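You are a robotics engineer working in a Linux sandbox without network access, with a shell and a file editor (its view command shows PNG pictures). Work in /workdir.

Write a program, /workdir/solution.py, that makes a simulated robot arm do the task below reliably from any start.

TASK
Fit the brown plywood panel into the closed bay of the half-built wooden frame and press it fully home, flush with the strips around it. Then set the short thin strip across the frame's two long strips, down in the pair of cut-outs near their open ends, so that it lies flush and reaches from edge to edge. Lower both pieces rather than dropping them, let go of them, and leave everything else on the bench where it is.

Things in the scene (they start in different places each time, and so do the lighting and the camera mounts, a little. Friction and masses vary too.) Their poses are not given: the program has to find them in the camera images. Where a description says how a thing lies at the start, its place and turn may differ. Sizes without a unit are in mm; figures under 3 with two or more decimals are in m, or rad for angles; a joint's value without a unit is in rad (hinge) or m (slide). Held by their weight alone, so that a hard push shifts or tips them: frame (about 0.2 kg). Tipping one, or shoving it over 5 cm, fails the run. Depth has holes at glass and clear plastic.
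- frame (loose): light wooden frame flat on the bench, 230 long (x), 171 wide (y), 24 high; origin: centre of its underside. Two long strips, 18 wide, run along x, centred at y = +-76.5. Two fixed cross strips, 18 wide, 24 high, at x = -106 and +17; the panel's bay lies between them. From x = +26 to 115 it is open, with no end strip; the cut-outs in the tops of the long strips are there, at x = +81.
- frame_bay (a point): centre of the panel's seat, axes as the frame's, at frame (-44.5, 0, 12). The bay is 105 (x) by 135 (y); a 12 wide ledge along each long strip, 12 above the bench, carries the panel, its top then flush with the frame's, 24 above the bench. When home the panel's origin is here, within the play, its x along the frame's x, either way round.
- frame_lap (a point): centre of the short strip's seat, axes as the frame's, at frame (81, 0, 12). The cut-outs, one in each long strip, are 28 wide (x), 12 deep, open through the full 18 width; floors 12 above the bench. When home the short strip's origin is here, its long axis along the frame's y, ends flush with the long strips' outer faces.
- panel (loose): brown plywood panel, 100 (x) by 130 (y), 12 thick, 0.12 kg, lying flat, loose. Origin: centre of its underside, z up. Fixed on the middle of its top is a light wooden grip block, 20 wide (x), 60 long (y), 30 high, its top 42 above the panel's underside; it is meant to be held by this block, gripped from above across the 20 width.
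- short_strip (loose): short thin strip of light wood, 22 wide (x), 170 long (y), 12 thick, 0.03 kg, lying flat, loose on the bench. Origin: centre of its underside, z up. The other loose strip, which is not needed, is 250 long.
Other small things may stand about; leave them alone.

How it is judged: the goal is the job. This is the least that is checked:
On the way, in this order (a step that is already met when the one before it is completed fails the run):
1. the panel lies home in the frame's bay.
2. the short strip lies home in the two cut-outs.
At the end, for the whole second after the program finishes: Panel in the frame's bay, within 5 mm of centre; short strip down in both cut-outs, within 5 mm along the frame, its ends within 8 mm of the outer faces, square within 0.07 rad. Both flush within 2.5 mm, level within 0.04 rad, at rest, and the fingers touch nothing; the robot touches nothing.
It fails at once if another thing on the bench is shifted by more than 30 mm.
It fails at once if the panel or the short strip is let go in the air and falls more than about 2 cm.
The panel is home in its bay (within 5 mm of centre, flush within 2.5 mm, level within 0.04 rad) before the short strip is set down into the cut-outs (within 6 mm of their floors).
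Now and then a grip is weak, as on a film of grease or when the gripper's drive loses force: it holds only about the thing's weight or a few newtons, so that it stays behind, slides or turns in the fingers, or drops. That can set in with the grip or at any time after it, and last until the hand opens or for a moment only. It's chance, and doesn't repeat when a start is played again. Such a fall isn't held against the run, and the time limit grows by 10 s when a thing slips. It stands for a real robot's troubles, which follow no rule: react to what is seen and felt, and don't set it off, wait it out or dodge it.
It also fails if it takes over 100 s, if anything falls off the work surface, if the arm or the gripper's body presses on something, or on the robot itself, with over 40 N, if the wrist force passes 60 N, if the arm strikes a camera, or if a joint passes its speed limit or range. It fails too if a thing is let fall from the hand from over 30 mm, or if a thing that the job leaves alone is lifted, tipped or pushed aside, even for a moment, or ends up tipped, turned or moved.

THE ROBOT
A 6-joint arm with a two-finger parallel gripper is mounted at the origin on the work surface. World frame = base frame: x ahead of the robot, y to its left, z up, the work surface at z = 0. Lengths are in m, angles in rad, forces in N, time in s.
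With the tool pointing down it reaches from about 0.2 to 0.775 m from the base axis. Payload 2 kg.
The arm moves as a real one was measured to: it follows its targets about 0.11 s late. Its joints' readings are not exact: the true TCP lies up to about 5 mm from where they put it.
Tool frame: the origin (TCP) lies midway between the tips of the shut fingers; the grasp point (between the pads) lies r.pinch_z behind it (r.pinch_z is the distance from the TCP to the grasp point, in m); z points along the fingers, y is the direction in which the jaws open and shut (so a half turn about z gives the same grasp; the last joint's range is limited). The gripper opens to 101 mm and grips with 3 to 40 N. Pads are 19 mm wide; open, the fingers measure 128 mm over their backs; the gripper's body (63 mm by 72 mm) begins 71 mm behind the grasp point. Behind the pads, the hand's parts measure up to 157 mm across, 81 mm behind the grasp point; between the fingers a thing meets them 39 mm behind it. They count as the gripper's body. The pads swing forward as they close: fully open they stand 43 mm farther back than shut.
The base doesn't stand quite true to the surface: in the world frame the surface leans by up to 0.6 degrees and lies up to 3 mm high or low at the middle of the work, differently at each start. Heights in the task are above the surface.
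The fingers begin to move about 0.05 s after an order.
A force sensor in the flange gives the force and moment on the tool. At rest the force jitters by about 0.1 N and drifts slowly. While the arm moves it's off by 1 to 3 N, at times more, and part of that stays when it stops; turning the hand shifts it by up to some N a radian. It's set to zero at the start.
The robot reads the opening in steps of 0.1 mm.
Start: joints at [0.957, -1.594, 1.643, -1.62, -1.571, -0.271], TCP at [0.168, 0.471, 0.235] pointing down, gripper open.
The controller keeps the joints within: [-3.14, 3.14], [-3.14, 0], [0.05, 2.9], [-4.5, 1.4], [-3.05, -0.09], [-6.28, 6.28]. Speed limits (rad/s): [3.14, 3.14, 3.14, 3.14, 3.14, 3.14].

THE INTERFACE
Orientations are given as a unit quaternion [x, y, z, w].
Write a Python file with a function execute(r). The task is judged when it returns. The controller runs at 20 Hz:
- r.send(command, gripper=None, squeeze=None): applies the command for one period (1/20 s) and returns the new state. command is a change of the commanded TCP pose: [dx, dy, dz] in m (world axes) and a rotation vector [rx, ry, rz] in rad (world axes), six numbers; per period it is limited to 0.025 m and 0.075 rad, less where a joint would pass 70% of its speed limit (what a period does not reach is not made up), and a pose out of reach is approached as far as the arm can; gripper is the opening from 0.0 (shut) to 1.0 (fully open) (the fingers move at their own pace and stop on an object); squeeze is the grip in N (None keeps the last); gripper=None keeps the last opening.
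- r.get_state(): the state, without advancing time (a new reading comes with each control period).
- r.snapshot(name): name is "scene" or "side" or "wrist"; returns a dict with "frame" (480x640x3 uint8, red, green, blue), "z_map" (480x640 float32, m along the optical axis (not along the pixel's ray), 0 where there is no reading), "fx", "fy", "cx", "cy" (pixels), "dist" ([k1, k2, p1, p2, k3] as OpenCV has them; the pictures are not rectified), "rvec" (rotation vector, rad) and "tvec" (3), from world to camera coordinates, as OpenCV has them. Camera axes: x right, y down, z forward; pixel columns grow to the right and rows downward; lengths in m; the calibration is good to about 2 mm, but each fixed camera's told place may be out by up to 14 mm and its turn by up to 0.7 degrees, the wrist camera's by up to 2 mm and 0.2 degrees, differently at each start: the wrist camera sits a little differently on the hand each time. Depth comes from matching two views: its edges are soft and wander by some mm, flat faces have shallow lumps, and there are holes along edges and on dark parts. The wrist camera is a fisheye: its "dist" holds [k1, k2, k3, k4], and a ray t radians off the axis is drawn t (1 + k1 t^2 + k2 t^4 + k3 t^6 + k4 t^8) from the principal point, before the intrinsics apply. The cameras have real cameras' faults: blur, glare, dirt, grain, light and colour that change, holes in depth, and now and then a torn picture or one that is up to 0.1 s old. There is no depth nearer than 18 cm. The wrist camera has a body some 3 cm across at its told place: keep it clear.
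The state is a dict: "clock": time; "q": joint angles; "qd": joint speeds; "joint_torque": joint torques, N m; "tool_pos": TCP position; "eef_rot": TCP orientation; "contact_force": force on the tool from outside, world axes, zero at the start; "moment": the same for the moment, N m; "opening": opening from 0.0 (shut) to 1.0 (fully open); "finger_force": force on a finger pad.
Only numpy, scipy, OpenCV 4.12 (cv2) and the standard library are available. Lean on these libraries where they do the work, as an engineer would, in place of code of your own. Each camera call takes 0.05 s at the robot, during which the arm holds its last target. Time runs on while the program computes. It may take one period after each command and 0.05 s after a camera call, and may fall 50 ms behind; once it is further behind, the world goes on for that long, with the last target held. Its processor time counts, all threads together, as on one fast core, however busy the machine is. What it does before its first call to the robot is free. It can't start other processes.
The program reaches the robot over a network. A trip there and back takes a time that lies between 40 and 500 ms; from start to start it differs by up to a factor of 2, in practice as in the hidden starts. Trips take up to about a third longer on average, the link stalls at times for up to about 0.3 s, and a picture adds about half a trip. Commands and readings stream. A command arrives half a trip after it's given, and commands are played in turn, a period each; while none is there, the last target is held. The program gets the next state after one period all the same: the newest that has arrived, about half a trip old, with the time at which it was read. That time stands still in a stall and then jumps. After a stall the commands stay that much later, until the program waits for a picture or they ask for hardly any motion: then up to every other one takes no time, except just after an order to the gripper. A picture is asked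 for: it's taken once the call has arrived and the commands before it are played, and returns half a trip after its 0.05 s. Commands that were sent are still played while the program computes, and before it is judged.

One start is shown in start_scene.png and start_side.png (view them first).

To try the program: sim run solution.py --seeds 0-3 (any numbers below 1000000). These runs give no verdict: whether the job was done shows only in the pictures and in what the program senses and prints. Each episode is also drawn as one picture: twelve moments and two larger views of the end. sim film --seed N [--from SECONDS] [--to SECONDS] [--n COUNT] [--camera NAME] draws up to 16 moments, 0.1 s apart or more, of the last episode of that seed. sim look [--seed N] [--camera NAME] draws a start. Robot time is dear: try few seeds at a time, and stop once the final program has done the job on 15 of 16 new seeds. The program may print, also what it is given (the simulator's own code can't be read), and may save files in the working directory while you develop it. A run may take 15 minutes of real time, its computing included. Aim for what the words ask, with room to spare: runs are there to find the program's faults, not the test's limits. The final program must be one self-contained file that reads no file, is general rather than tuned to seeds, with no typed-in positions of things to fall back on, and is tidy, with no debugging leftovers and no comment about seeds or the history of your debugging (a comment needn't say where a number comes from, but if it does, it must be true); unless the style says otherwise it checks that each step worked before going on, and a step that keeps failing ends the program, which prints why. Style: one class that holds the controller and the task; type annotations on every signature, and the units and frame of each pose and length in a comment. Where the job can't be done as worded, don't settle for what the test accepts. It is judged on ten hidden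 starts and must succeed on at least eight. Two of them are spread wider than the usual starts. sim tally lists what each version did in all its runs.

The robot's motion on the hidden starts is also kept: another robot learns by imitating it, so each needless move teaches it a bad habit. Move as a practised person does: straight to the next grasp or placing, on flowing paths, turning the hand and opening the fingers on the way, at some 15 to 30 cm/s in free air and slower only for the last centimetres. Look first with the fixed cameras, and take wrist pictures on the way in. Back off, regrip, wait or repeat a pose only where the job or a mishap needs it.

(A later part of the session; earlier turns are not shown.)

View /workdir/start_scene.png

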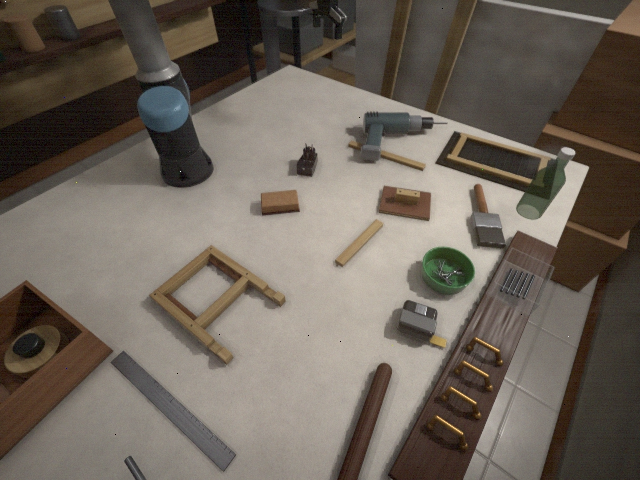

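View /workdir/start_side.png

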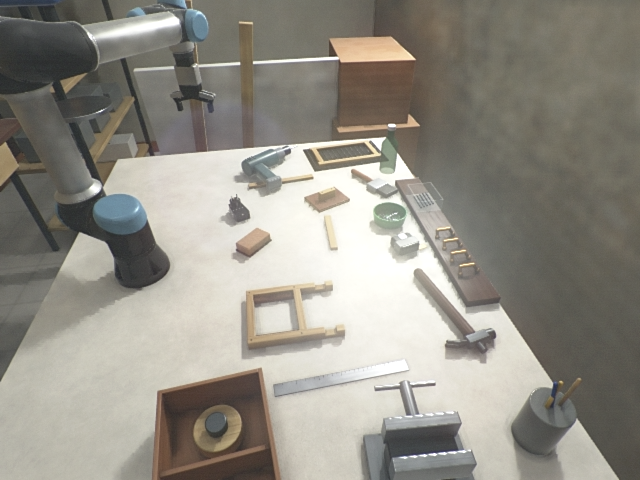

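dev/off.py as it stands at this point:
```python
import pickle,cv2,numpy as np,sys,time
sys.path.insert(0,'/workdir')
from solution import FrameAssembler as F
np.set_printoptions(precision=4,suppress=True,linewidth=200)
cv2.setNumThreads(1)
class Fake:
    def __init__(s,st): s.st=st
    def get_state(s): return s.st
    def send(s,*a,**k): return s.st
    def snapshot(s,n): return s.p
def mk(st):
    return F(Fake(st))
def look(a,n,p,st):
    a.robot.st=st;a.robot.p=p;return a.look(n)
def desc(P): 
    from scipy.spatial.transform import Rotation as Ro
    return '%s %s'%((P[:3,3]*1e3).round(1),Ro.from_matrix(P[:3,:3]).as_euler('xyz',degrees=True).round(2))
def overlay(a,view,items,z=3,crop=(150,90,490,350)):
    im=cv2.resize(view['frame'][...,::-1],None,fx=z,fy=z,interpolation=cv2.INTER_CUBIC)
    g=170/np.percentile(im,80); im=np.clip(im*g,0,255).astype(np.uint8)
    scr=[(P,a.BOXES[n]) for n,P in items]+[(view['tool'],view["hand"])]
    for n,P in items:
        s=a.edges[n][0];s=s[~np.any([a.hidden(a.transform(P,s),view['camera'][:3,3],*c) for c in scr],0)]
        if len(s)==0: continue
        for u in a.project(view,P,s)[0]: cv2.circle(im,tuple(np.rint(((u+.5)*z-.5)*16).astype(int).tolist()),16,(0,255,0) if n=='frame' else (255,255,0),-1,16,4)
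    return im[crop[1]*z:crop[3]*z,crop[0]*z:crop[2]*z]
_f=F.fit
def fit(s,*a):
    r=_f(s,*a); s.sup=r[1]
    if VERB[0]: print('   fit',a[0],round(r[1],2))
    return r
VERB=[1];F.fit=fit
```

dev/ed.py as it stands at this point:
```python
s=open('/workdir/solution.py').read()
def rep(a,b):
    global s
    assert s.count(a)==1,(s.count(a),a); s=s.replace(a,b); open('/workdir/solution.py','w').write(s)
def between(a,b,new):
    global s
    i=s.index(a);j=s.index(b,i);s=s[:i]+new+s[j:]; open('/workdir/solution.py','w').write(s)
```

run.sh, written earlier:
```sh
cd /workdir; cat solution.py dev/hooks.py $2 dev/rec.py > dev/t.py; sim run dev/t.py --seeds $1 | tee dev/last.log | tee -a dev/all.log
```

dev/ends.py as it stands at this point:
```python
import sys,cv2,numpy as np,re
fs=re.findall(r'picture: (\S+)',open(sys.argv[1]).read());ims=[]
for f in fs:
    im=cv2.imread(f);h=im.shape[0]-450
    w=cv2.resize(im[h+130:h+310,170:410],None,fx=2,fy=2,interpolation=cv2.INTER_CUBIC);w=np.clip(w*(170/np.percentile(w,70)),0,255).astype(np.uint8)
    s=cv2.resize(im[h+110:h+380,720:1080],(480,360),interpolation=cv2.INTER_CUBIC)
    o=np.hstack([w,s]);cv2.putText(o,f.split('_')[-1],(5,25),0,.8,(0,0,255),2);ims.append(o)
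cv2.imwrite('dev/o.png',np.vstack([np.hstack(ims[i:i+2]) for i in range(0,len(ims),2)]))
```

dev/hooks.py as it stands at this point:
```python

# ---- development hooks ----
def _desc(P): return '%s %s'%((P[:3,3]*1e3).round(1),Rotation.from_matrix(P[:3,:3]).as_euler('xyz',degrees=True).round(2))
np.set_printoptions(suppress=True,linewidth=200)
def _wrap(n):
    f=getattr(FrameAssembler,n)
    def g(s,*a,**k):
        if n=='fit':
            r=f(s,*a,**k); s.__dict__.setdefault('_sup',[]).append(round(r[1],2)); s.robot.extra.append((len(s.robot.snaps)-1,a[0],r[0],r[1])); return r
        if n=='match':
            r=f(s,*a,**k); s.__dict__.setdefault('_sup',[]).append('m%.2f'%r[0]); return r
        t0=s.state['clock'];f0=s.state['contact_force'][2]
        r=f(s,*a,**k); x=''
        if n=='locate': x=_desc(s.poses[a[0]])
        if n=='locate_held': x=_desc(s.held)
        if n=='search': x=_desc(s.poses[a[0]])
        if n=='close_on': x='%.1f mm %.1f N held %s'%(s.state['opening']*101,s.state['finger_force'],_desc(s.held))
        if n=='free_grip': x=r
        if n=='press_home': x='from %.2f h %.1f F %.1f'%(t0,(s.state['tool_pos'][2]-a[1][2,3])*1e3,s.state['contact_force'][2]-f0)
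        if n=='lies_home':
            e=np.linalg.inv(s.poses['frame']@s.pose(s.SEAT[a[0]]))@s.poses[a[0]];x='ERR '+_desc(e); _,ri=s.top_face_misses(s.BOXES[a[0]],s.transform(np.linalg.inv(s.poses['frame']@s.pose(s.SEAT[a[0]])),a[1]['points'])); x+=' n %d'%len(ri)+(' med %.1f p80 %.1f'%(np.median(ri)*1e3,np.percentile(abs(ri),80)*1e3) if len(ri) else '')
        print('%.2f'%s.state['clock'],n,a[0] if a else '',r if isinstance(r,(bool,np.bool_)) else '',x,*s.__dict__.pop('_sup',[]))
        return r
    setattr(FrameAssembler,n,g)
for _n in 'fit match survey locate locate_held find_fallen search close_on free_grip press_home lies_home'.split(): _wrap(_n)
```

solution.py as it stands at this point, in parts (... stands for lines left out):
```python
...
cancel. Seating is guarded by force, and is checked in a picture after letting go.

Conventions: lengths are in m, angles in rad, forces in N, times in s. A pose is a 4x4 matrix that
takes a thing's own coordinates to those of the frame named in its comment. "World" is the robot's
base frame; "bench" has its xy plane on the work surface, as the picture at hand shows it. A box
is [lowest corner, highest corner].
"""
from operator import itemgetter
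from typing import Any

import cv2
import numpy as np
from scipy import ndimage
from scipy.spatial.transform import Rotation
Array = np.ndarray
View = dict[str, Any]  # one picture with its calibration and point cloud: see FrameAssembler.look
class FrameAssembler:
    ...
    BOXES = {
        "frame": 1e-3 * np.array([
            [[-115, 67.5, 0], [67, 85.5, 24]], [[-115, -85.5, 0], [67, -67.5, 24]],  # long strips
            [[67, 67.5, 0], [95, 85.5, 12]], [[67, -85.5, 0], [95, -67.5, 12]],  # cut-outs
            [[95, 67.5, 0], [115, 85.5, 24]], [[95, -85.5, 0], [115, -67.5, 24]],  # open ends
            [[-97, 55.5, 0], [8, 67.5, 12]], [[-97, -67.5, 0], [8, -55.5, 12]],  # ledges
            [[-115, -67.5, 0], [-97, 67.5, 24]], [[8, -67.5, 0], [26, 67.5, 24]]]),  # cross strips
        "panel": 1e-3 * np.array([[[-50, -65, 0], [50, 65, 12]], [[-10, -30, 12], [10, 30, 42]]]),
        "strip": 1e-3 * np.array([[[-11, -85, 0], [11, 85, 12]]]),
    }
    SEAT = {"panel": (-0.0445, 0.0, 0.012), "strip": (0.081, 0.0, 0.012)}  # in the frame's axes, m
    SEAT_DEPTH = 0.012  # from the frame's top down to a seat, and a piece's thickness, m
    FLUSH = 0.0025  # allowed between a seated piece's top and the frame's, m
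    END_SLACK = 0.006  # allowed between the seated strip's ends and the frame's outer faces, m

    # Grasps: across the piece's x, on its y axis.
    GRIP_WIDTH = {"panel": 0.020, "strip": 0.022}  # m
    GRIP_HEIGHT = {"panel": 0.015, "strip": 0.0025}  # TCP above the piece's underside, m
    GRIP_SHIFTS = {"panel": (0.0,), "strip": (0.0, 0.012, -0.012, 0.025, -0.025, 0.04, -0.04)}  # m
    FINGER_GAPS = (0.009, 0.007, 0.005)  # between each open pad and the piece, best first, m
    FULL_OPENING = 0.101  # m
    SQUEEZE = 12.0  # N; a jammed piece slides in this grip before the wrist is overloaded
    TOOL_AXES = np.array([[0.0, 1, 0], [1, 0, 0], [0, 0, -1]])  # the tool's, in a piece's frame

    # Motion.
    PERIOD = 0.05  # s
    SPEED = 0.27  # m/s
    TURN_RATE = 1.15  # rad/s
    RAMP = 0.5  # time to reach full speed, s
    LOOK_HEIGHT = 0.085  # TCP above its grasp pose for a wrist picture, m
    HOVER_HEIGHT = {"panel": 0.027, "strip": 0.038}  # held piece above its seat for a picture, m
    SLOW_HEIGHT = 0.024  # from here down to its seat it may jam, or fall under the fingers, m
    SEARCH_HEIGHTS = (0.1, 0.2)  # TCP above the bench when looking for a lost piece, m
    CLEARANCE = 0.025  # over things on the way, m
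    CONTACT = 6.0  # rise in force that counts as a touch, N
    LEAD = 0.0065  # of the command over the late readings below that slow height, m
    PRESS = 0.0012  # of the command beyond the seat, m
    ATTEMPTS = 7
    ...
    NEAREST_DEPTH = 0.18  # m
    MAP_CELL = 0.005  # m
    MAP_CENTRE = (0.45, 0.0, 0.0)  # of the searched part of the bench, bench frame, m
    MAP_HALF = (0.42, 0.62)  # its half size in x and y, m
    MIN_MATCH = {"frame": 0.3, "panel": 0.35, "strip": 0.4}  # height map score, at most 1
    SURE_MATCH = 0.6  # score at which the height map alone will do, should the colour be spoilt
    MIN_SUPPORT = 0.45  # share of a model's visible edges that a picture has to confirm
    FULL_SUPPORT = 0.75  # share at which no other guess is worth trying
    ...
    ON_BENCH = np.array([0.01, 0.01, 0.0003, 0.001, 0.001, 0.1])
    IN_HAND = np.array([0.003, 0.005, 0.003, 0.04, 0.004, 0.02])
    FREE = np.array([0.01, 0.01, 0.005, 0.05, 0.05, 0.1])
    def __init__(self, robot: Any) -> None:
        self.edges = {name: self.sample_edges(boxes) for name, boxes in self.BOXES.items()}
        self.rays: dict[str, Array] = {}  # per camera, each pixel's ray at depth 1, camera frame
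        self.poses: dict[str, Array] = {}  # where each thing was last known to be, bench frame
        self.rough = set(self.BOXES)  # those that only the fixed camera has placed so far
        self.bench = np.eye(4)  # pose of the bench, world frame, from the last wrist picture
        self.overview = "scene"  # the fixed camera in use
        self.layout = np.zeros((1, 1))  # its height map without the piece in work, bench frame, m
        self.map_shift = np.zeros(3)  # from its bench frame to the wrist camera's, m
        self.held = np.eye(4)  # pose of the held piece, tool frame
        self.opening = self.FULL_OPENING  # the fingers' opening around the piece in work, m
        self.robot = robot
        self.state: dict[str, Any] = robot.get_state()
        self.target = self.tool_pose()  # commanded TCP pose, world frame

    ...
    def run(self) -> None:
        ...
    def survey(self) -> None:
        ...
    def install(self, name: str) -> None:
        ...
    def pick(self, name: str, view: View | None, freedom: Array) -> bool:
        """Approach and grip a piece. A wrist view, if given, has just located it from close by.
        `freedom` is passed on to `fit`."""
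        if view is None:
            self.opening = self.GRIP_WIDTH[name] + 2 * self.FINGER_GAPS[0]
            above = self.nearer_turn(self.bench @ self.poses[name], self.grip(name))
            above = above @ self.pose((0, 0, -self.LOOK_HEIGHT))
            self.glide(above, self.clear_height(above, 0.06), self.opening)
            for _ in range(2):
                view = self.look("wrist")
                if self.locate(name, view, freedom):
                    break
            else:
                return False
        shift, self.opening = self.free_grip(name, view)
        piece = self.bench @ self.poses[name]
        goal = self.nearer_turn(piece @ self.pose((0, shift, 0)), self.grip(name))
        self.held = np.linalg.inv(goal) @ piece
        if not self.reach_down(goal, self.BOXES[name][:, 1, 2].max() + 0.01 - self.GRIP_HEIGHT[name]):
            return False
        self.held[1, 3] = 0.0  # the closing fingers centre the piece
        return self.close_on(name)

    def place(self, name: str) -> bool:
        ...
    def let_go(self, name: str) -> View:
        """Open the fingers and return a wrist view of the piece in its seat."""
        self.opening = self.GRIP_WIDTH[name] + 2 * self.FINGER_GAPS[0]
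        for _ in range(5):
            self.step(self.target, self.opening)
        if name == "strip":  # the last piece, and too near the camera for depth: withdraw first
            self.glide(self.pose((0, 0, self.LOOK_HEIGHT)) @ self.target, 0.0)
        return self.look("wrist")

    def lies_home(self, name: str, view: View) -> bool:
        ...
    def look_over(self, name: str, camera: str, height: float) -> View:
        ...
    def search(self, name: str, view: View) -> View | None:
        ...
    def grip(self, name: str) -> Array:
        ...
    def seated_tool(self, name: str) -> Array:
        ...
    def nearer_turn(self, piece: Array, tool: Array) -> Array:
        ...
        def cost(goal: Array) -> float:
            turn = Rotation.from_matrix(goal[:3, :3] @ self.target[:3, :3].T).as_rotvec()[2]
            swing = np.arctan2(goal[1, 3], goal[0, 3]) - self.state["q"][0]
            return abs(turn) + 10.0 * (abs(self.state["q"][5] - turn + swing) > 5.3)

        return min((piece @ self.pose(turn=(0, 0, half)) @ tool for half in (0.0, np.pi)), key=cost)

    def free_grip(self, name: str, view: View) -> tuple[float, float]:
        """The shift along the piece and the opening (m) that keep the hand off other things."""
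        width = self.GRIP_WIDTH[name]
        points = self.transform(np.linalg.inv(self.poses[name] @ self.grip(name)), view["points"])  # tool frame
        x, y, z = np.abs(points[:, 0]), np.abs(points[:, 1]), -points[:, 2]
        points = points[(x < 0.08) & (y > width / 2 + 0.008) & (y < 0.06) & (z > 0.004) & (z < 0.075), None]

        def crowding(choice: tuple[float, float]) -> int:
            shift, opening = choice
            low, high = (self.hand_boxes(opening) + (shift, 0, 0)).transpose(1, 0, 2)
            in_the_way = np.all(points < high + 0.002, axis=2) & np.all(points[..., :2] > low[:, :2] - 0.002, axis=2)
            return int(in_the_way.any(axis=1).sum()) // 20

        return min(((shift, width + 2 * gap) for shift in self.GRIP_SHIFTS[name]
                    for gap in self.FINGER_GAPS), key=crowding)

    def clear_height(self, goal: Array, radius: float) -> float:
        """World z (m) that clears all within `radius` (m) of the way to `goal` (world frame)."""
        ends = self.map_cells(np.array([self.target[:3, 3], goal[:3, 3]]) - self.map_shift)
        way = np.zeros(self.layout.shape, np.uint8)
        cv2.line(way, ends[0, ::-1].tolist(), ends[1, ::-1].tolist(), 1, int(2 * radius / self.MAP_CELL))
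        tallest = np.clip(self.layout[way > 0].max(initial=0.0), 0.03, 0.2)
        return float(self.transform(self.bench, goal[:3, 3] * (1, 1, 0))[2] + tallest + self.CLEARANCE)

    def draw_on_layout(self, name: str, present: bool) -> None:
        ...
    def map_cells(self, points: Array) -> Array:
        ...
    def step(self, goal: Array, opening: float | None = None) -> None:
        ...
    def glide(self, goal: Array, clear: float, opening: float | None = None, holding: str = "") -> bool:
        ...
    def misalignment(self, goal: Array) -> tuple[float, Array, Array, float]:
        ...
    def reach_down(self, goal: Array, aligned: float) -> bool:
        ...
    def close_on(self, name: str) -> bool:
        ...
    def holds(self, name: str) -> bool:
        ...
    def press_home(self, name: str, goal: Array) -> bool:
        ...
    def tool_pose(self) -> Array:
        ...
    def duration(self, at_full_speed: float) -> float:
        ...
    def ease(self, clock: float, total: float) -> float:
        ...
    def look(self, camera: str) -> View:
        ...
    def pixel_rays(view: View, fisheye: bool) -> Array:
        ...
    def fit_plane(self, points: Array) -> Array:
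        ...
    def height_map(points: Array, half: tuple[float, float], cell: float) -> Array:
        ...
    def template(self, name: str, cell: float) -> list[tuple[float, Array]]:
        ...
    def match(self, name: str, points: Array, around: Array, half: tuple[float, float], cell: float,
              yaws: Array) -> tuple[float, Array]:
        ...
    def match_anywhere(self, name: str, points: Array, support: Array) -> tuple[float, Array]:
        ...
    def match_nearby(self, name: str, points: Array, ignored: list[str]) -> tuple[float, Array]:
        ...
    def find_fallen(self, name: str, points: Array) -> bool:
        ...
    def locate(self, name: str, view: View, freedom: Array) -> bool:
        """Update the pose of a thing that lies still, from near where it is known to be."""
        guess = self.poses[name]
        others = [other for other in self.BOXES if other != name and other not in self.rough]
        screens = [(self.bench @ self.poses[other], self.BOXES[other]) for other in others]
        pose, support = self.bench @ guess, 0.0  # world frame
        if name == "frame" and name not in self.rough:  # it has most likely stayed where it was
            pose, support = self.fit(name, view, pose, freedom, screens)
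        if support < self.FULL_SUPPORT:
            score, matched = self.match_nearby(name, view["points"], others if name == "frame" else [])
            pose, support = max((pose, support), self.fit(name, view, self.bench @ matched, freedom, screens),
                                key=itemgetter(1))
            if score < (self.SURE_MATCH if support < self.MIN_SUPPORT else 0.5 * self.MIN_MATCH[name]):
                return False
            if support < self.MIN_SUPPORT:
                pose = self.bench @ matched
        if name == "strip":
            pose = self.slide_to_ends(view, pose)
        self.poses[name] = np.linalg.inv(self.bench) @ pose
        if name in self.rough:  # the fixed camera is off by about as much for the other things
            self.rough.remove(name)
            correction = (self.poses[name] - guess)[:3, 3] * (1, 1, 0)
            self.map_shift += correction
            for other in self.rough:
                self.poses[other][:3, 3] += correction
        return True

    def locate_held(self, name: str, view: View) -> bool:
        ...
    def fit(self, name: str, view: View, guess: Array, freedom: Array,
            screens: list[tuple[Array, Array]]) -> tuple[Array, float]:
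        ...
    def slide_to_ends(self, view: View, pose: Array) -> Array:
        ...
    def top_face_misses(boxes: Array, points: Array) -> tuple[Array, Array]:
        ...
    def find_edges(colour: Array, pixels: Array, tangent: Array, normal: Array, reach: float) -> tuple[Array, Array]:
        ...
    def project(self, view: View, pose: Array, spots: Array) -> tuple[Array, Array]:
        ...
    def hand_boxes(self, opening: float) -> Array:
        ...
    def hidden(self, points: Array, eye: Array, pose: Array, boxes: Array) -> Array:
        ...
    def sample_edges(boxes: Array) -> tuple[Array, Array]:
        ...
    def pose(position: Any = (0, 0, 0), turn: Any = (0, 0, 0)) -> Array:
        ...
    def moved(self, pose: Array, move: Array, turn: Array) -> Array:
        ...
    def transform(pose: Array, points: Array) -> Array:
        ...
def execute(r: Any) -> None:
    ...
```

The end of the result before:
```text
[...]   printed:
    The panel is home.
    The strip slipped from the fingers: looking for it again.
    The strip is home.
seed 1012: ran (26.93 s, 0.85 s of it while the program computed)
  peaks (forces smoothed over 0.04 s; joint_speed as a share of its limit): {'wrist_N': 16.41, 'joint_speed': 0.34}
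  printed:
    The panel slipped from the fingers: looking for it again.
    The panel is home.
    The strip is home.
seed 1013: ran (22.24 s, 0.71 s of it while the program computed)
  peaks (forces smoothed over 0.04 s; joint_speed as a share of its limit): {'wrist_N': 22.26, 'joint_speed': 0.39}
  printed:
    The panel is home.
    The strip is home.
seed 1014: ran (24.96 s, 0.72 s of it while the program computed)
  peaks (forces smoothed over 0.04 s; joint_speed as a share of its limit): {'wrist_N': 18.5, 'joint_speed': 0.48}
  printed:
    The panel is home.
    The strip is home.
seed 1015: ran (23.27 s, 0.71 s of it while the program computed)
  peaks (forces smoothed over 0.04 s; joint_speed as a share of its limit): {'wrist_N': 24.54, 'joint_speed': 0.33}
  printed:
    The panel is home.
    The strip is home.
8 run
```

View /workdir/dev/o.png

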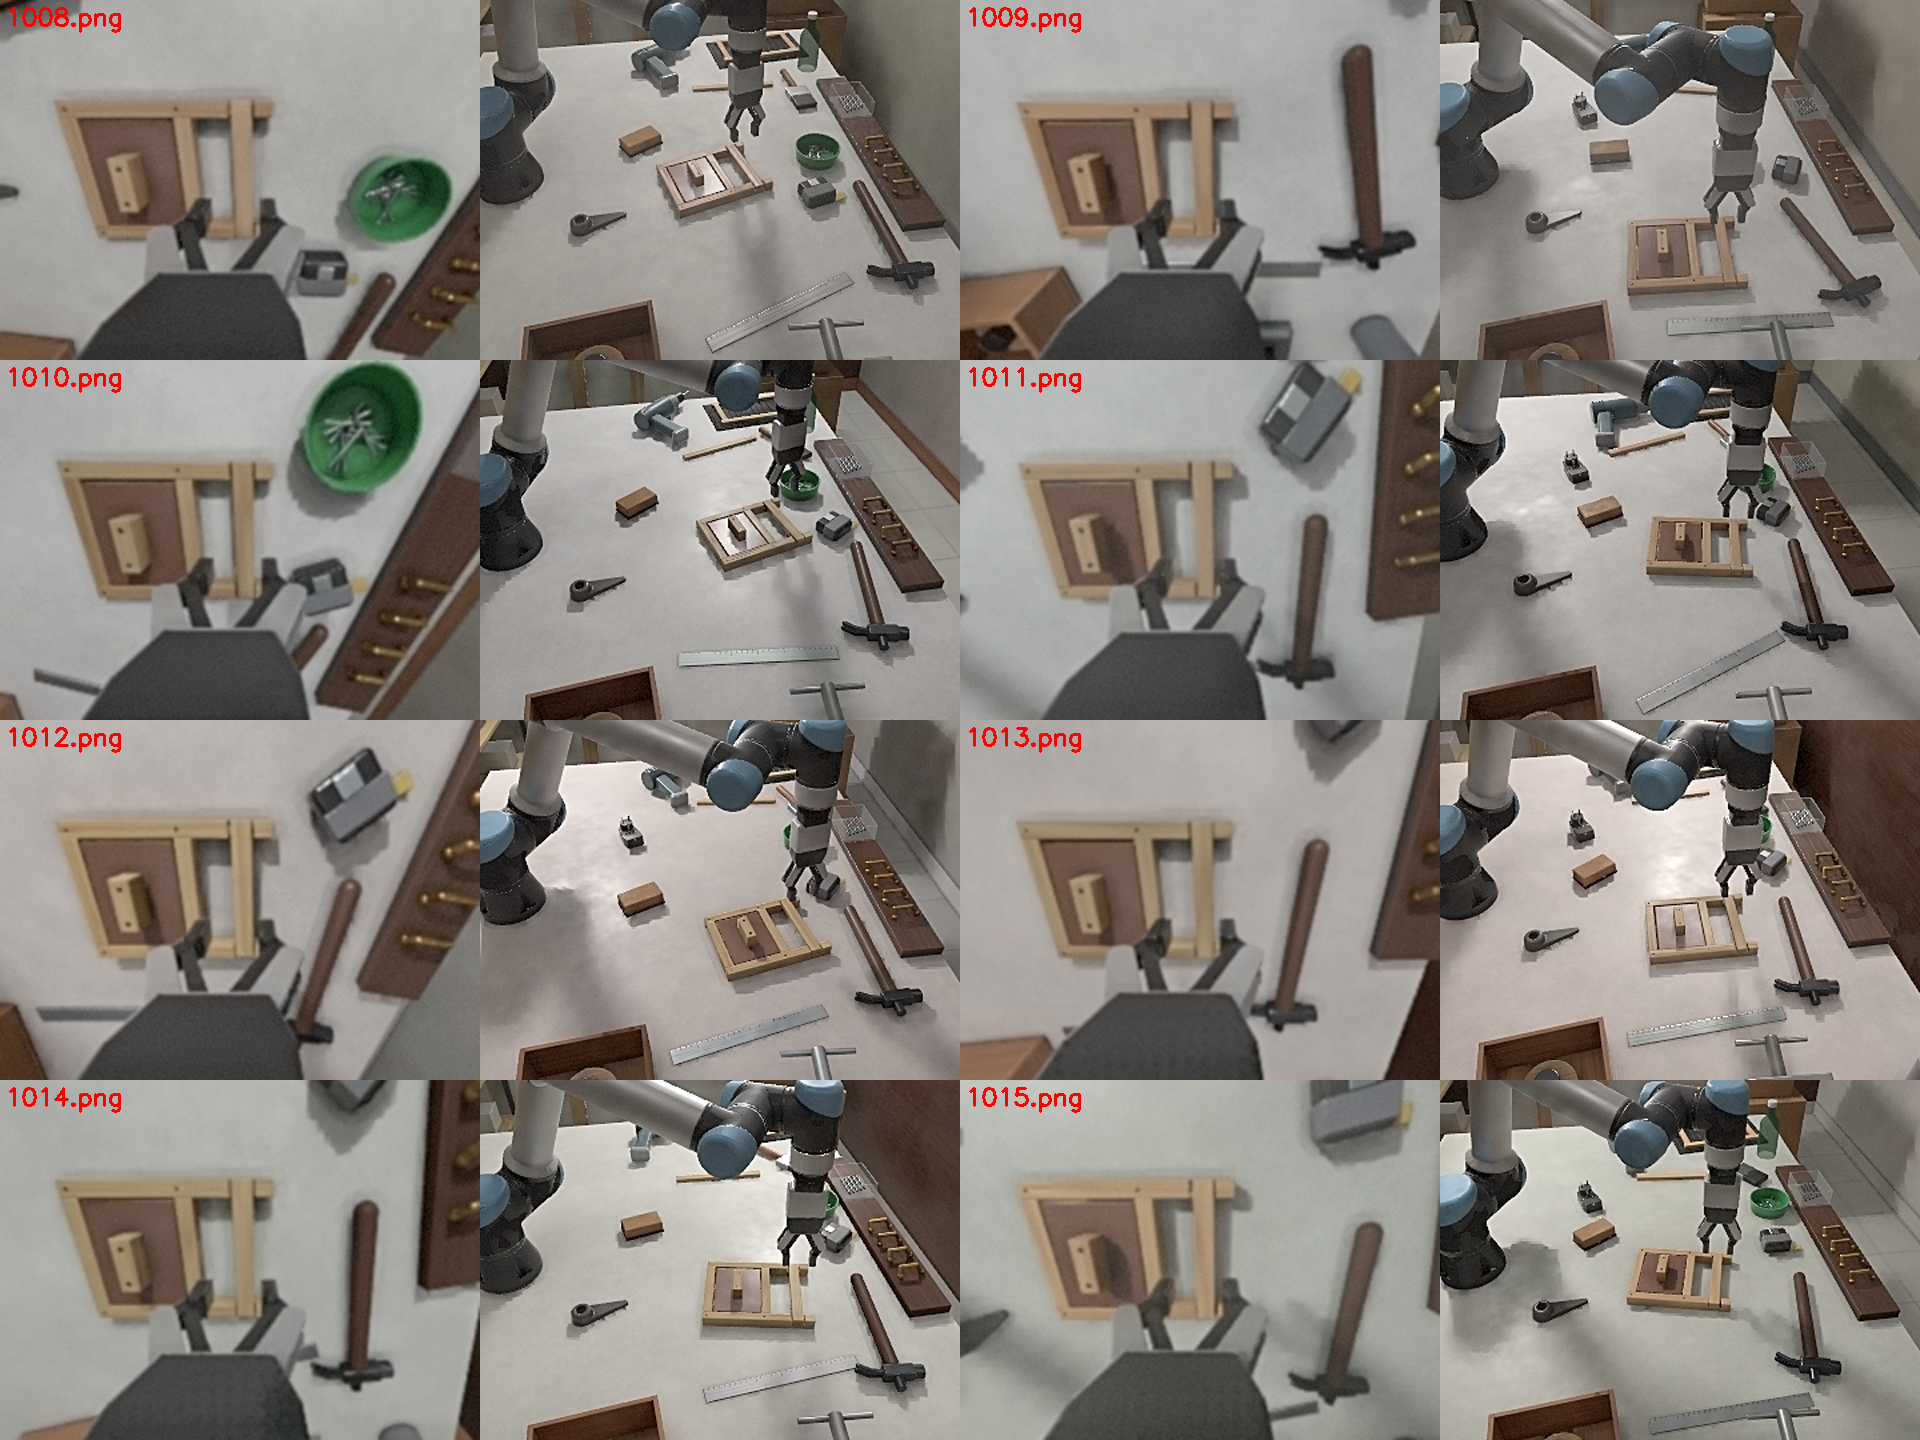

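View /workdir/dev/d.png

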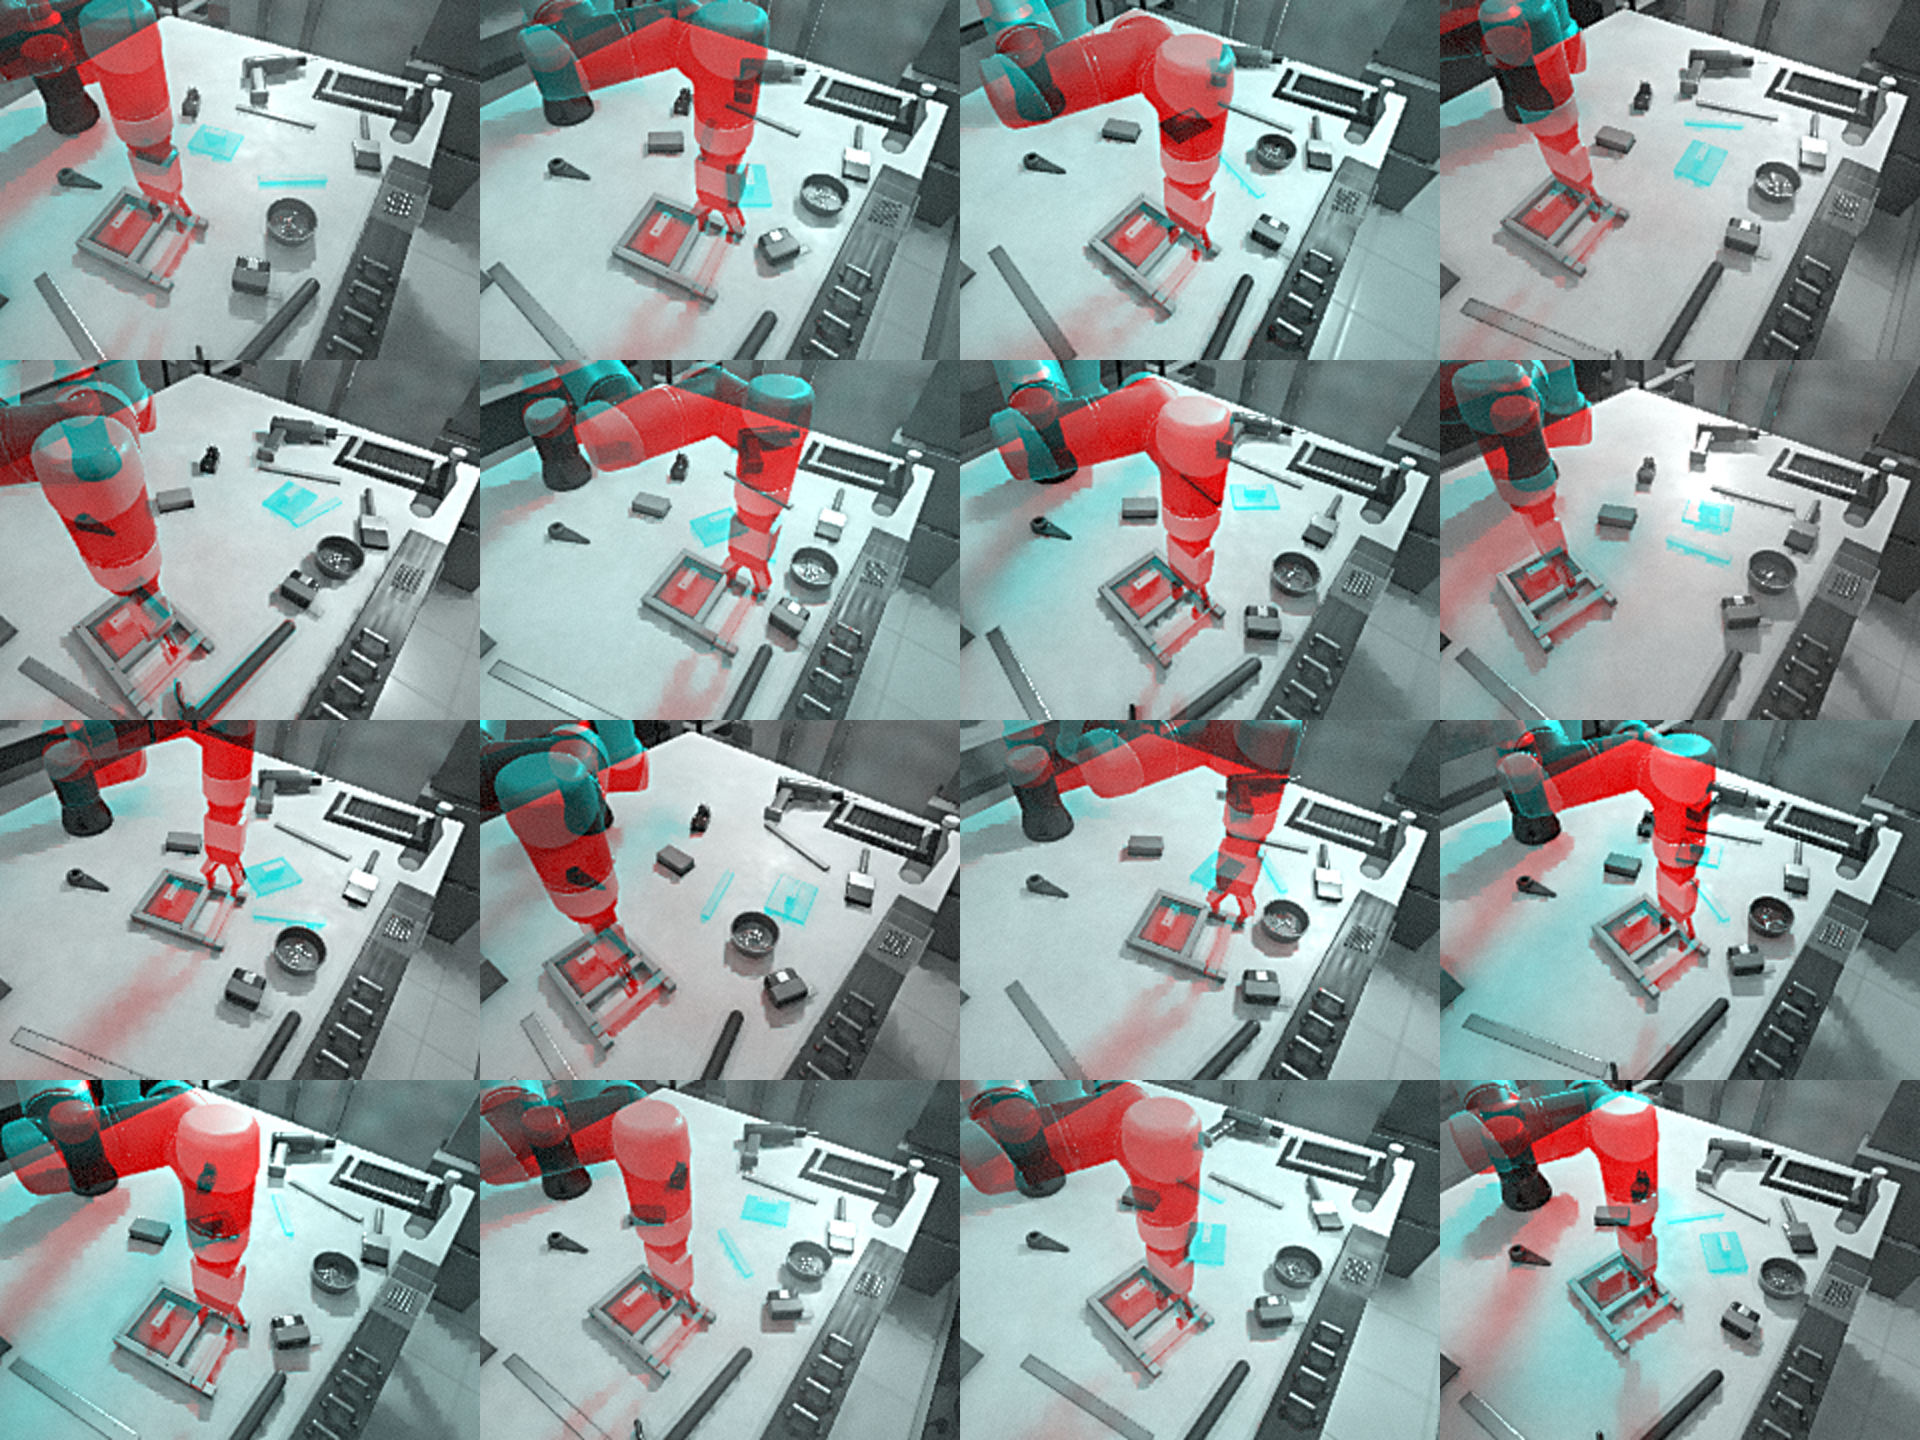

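```bash
cd /workdir; sim film --seed 1004 --n 16 --camera side; ls -t pics | head -3; python3 - <<'E'
import cv2,numpy as np,re
f=[f for f in re.findall(r'picture: (\S+)',open('dev/final1.log').read()) if '1004' in f][0]
im=cv2.imread(f);T=[im[r*225:(r+1)*225,c*300:(c+1)*300] for r in range(3) for c in range(4)]
a=cv2.cvtColor(T[0],6).astype(float);o=[]
for t in T:
    b=cv2.cvtColor(t,6).astype(float);x=np.clip(np.dstack([b,b,a])*1.4,0,255).astype(np.uint8)[125:225,70:220]
    x=cv2.resize(x,None,fx=3,fy=3,interpolation=cv2.INTER_CUBIC);x[:14,:90]=t[:14,:90];o.append(x)
cv2.imwrite('dev/o.png',np.vstack([np.hstack(o[i:i+4]) for i in range(0,12,4)]))
E
```

View /workdir/dev/o.png

```text
picture: /workdir/pics/part_0_1004.png
part_0_1004.png
film_50_1015.png
film_50_1014.png
```

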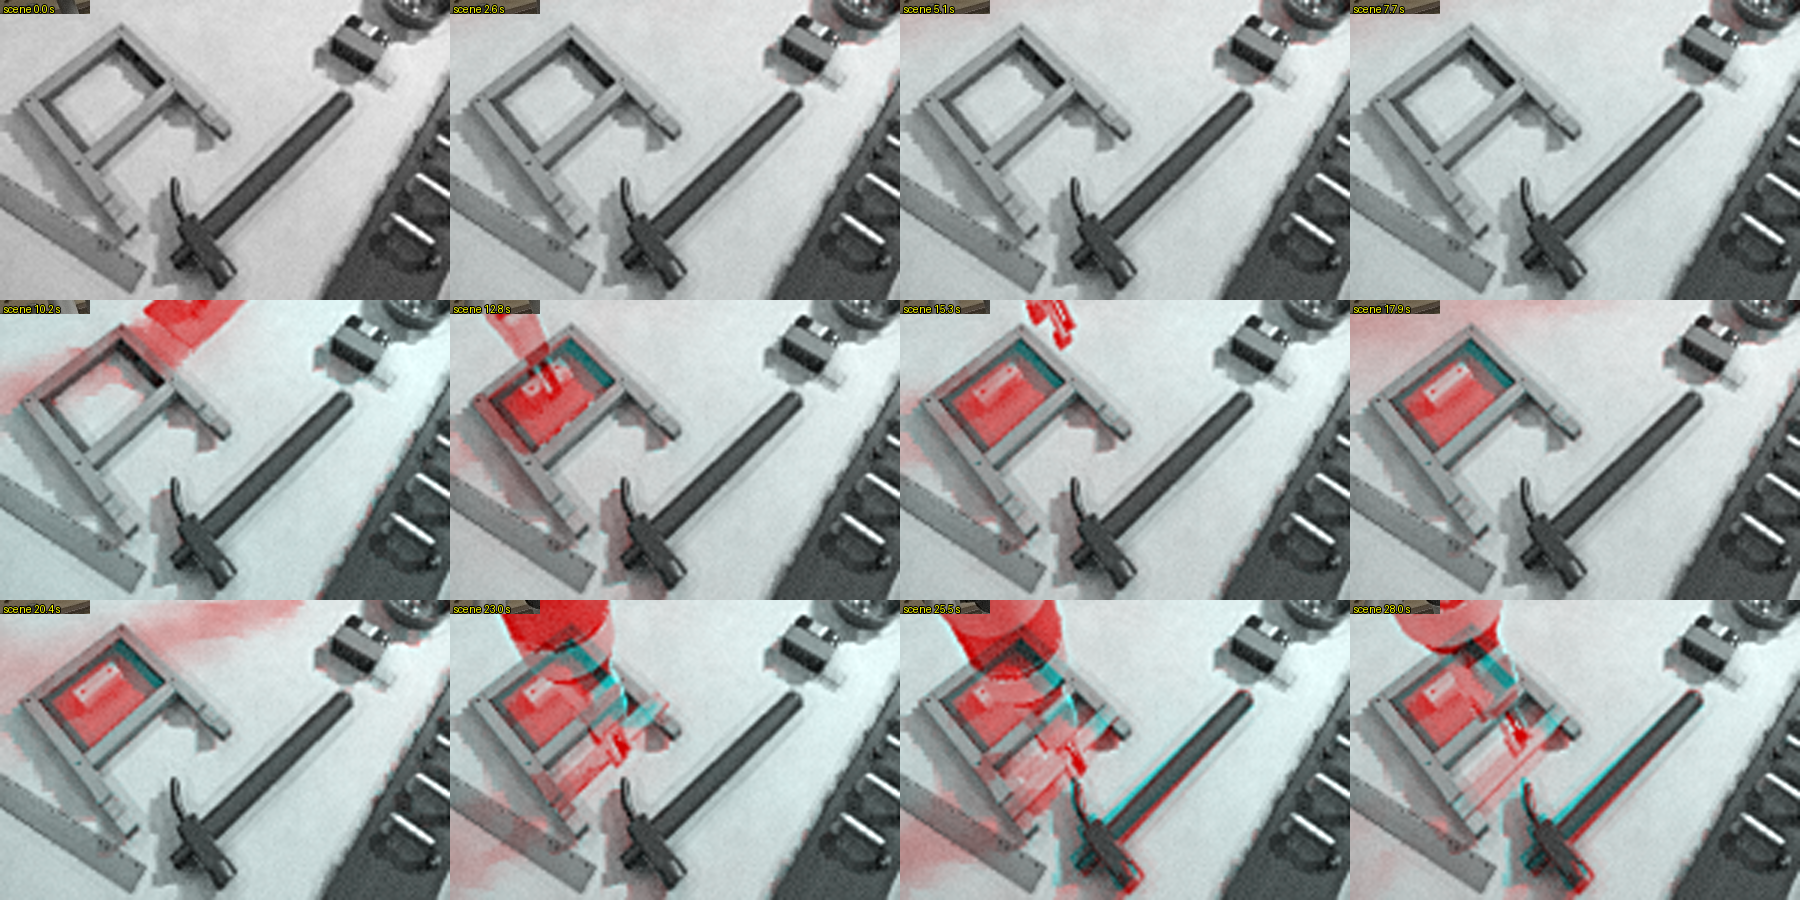

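```bash
cd /workdir; bash dev/run.sh 1004 | grep -E "frame|press|LOG"; cat > dev/t9.py <<'E'
from off import *
import re
f=re.findall(r'LOG (\S+)',open('dev/last.log').read())[0]
log,sn,ex=pickle.load(open(f,'rb'));a=mk(sn[0][2]);ims=[]
for k,P in {k:P for k,n,P,s in ex if n=='frame'}.items():
    v=look(a,*sn[k][:3]);q=a.transform(np.linalg.inv(P)@a.bench,v['points'])
    H=a.height_map(q-(.1,0,0),(.09,.1),.001);im=cv2.applyColorMap(np.clip(np.nan_to_num(H)/.05*255,0,255).astype(np.uint8),cv2.COLORMAP_TURBO);im[np.isnan(H)]=0
    im=cv2.resize(im,None,fx=2.4,fy=2.4,interpolation=0);cv2.rectangle(im,(int(90*2.4),int(82*2.4)),(int(110*2.4),int(105*2.4)),(255,255,255),1);ims.append(im)
    m=(q[:,2]>.015)&(abs(q[:,1])<.055)&(q[:,0]>.1)&(q[:,0]<.125);print(k,m.sum(),np.percentile(q[m],[2,50,98],axis=0).T*1e3 if m.any() else '')
cv2.imwrite('dev/o.png',np.hstack(ims))
E
python3 dev/t9.py
```

View /workdir/dev/o.png

```text
    8.01 locate frame True [ 547.6 -288.4   -0. ] [ 0.    0.01 -3.02] m0.52 0.9
    10.18 press_home panel True from 8.01 h -0.1 F 12.9
    10.93 locate frame True [ 547.8 -288.3   -0.1] [-0.    0.02 -3.04] 0.96
    19.31 locate frame True [ 547.8 -290.6   -0.1] [-0.01 -0.   -3.04] 0.98
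    21.39 press_home strip True from 19.31 h -0.2 F 11.2
    22.92 locate frame True [ 547.7 -290.2   -0.1] [-0.01 -0.01 -3.  ] 0.98
    LOG /workdir/logs/r21783449599.pkl
2 100 [[107.5164 113.4465 123.8151]
 [-19.8622 -11.4793  -6.8193]
 [ 16.5151  25.6354  27.0401]]
3 145 [[108.4008 114.0001 124.5147]
 [-20.8858 -12.1194  -6.3859]
 [ 16.1842  25.3802  27.2376]]
5 195 [[107.621  116.3225 124.8791]
 [-19.2007 -11.3754  -4.5357]
 [ 16.2697  25.4825  34.183 ]]
6 75 [[110.8451 119.7158 124.3151]
 [-16.2236 -10.7492   3.8494]
 [ 16.2905  25.4644 104.8443]]
```

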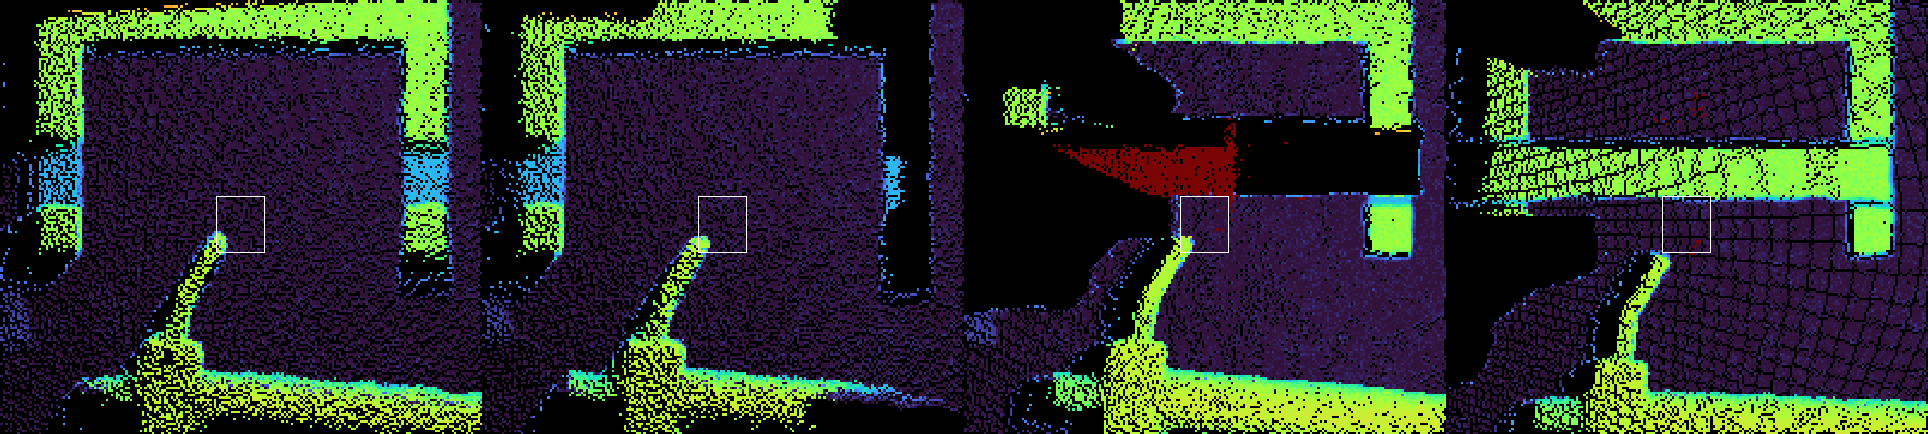

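```bash
cd /workdir; python3 - <<'E'
import sys;sys.path.insert(0,'dev')
from ed import *
rep('''    FULL_OPENING =''','''    RELEASE_GAP = {"panel": 0.009, "strip": 0.003}  # likewise on letting go; things may crowd the open end, m
    FULL_OPENING =''')
rep('''        self.opening = self.GRIP_WIDTH[name] + 2 * self.FINGER_GAPS[0]
        for _ in range(5):''','''        self.opening = self.GRIP_WIDTH[name] + 2 * self.RELEASE_GAP[name]
        for _ in range(5):''')
rep('''        self.held = np.eye(4)  #''','''        self.by_frame: list[Array] = []  # points of the last wrist views of the frame, bench frame, m
        self.held = np.eye(4)  #''')
rep('''        if name in self.rough:  # the fixed''','''        if name == "frame" and "strip" in self.rough:  # the strip's seat is still in full view
            self.by_frame = [*self.by_frame[-1:], view["points"]]
        if name in self.rough:  # the fixed''')
rep('''        shift, self.opening = self.free_grip(name, view)
        piece = self.bench @ self.poses[name]
        goal = self.nearer_turn(piece @ self.pose((0, shift, 0)), self.grip(name))
        self.held = np.linalg.inv(goal) @ piece
''','''        goal, self.opening = self.free_grip(name, view)
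        self.held = np.linalg.inv(goal) @ self.bench @ self.poses[name]
''')
between('    def free_grip(','    def clear_height(','''    def free_grip(self, name: str, view: View) -> tuple[Array, float]:
        """The TCP pose (world frame) and opening (m) for a grasp that keeps the hand off other
        things, both where the piece lies and at its seat."""
        width = self.GRIP_WIDTH[name]
        grasp = self.nearer_turn(self.bench @ self.poses[name], self.grip(name))
        seated = self.nearer_turn(self.bench @ self.poses["frame"] @ self.pose(self.SEAT[name]), self.grip(name))
        here = self.beside_hand(view["points"], grasp, width)
        there = self.beside_hand(np.concatenate([np.empty((0, 3)), *self.by_frame]), seated, width)

        def cost(choice: tuple[float, float]) -> int:
            shift, gap = choice  # along the piece, and beside it, m
            return (3 * self.crowding(here, shift, width + 2 * gap)
                    + self.crowding(there, shift, width + 2 * (self.RELEASE_GAP[name] + 0.002)))

        shift, gap = min(product(self.GRIP_SHIFTS[name], self.FINGER_GAPS), key=cost)
        return grasp @ self.pose((shift, 0, 0)), width + 2 * gap

    def beside_hand(self, points: Array, tool: Array, width: float) -> Array:
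        """Of points (bench frame, m), those that stand beside a piece of `width` (m) gripped at TCP
        pose `tool` (world frame), in the tool frame."""
        points = self.transform(np.linalg.inv(tool) @ self.bench, points)
        x, y, z = np.abs(points[:, 0]), np.abs(points[:, 1]), -points[:, 2]
        return points[(x < 0.08) & (y > width / 2 + 0.008) & (y < 0.06) & (z > 0.004) & (z < 0.075)]

    def crowding(self, points: Array, shift: float, opening: float) -> int:
        """How much of the points (tool frame, m), stray readings aside, is in the way of the hand
        coming down `shift` (m) along its x with `opening` (m)."""
        low, high = (self.hand_boxes(opening) + (shift, 0, 0)).transpose(1, 0, 2)
        points = points[:, None]
        in_the_way = np.all(points < high + 0.002, axis=2) & np.all(points[..., :2] > low[:, :2] - 0.002, axis=2)
        return int(in_the_way.any(axis=1).sum()) // 12

''')
rep("from operator import","from itertools import product\nfrom operator import")
E
sed -i "s/if n=='free_grip': x=r/if n=='free_grip': x=r[1]/" dev/hooks.py; awk 'length>120' solution.py
cat > dev/t10.py <<'E'
from off import *
import glob
VERB[0]=0
for f in sorted(glob.glob('logs/r21[3-7]*.pkl')):
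    log,sn,ex=pickle.load(open(f,'rb'));a=mk(sn[0][2])
    ks=min(k for k,n,P,s in ex if n=='strip');fr={k:P for k,n,P,s in ex if n=='frame' and k<ks and s>.7}
    for k,P in fr.items():
        v=look(a,*sn[k][:3]);a.poses['frame']=np.linalg.inv(a.bench)@P;a.by_frame=[*a.by_frame[-1:],v['points']]
    v=look(a,*sn[ks][:3]);a.target=v['tool'];P=[P for k,n,P,s in ex if n=='strip'][0];a.poses['strip']=np.linalg.inv(a.bench)@P
    t=time.time();g,o=a.free_grip('strip',v);print(f[-8:],(np.linalg.inv(g)@P)[0,3].round(3),round(o,3),round(time.time()-t,3))
E
python3 dev/t10.py; bash dev/run.sh 1004 | grep -E "seed|peaks|close_on|press|home"; python3 dev/t9.py
```

```text
7168.pkl -0.0 0.04 0.025
4148.pkl 0.0 0.04 0.027
6195.pkl -0.0 0.04 0.023
9190.pkl 0.0 0.04 0.022
0179.pkl -0.0 0.04 0.022
3113.pkl 0.0 0.04 0.026
6776.pkl 0.0 0.04 0.025
6558.pkl 0.0 0.04 0.028
9599.pkl -0.012 0.04 0.028
seed 1004: ran (24.55 s, 0.82 s of it while the program computed)
  peaks (forces smoothed over 0.04 s; joint_speed as a share of its limit): {'wrist_N': 15.51, 'joint_speed': 0.22}
    4.49 close_on panel True 19.7 mm 11.4 N held [ 0.  0. 15.] [180.   0.  90.]
    10.24 press_home panel True from 8.01 h -0.1 F 17.1
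    10.96 lies_home panel True ERR [ 0.  0. -0.] [-0.  0.  0.] n 4701 med 0.1 p80 1.0
    The panel is home.
    15.85 close_on strip True 21.4 mm 10.6 N held [-12.    0.    2.5] [-180.    0.  -90.]
    21.50 press_home strip True from 19.42 h -0.2 F 8.2
    23.02 lies_home strip True ERR [ 0.2  1.8 -0. ] [ 0.07  1.07 -0.01] n 1489 med -0.1 p80 0.9
    The strip is home.
seed 1004 drawn, picture: /workdir/pics/film_52_1004.png
2 100 [[107.4994 113.4295 123.7981]
 [-19.8595 -11.4768  -6.817 ]
 [ 16.5278  25.648   27.0527]]
3 146 [[107.4101 113.2416 124.4793]
 [-21.0386 -11.358   -5.9639]
 [ 16.7132  25.5145  27.1836]]
5 228 [[104.9848 115.5351 124.1463]
 [-23.6725 -11.8883  19.1524]
 [ 16.6002  25.3585  62.4759]]
6 139 [[106.7781 116.8007 124.8374]
 [-19.9776 -11.7921   1.408 ]
 [ 17.783   25.1942  97.3868]]
```

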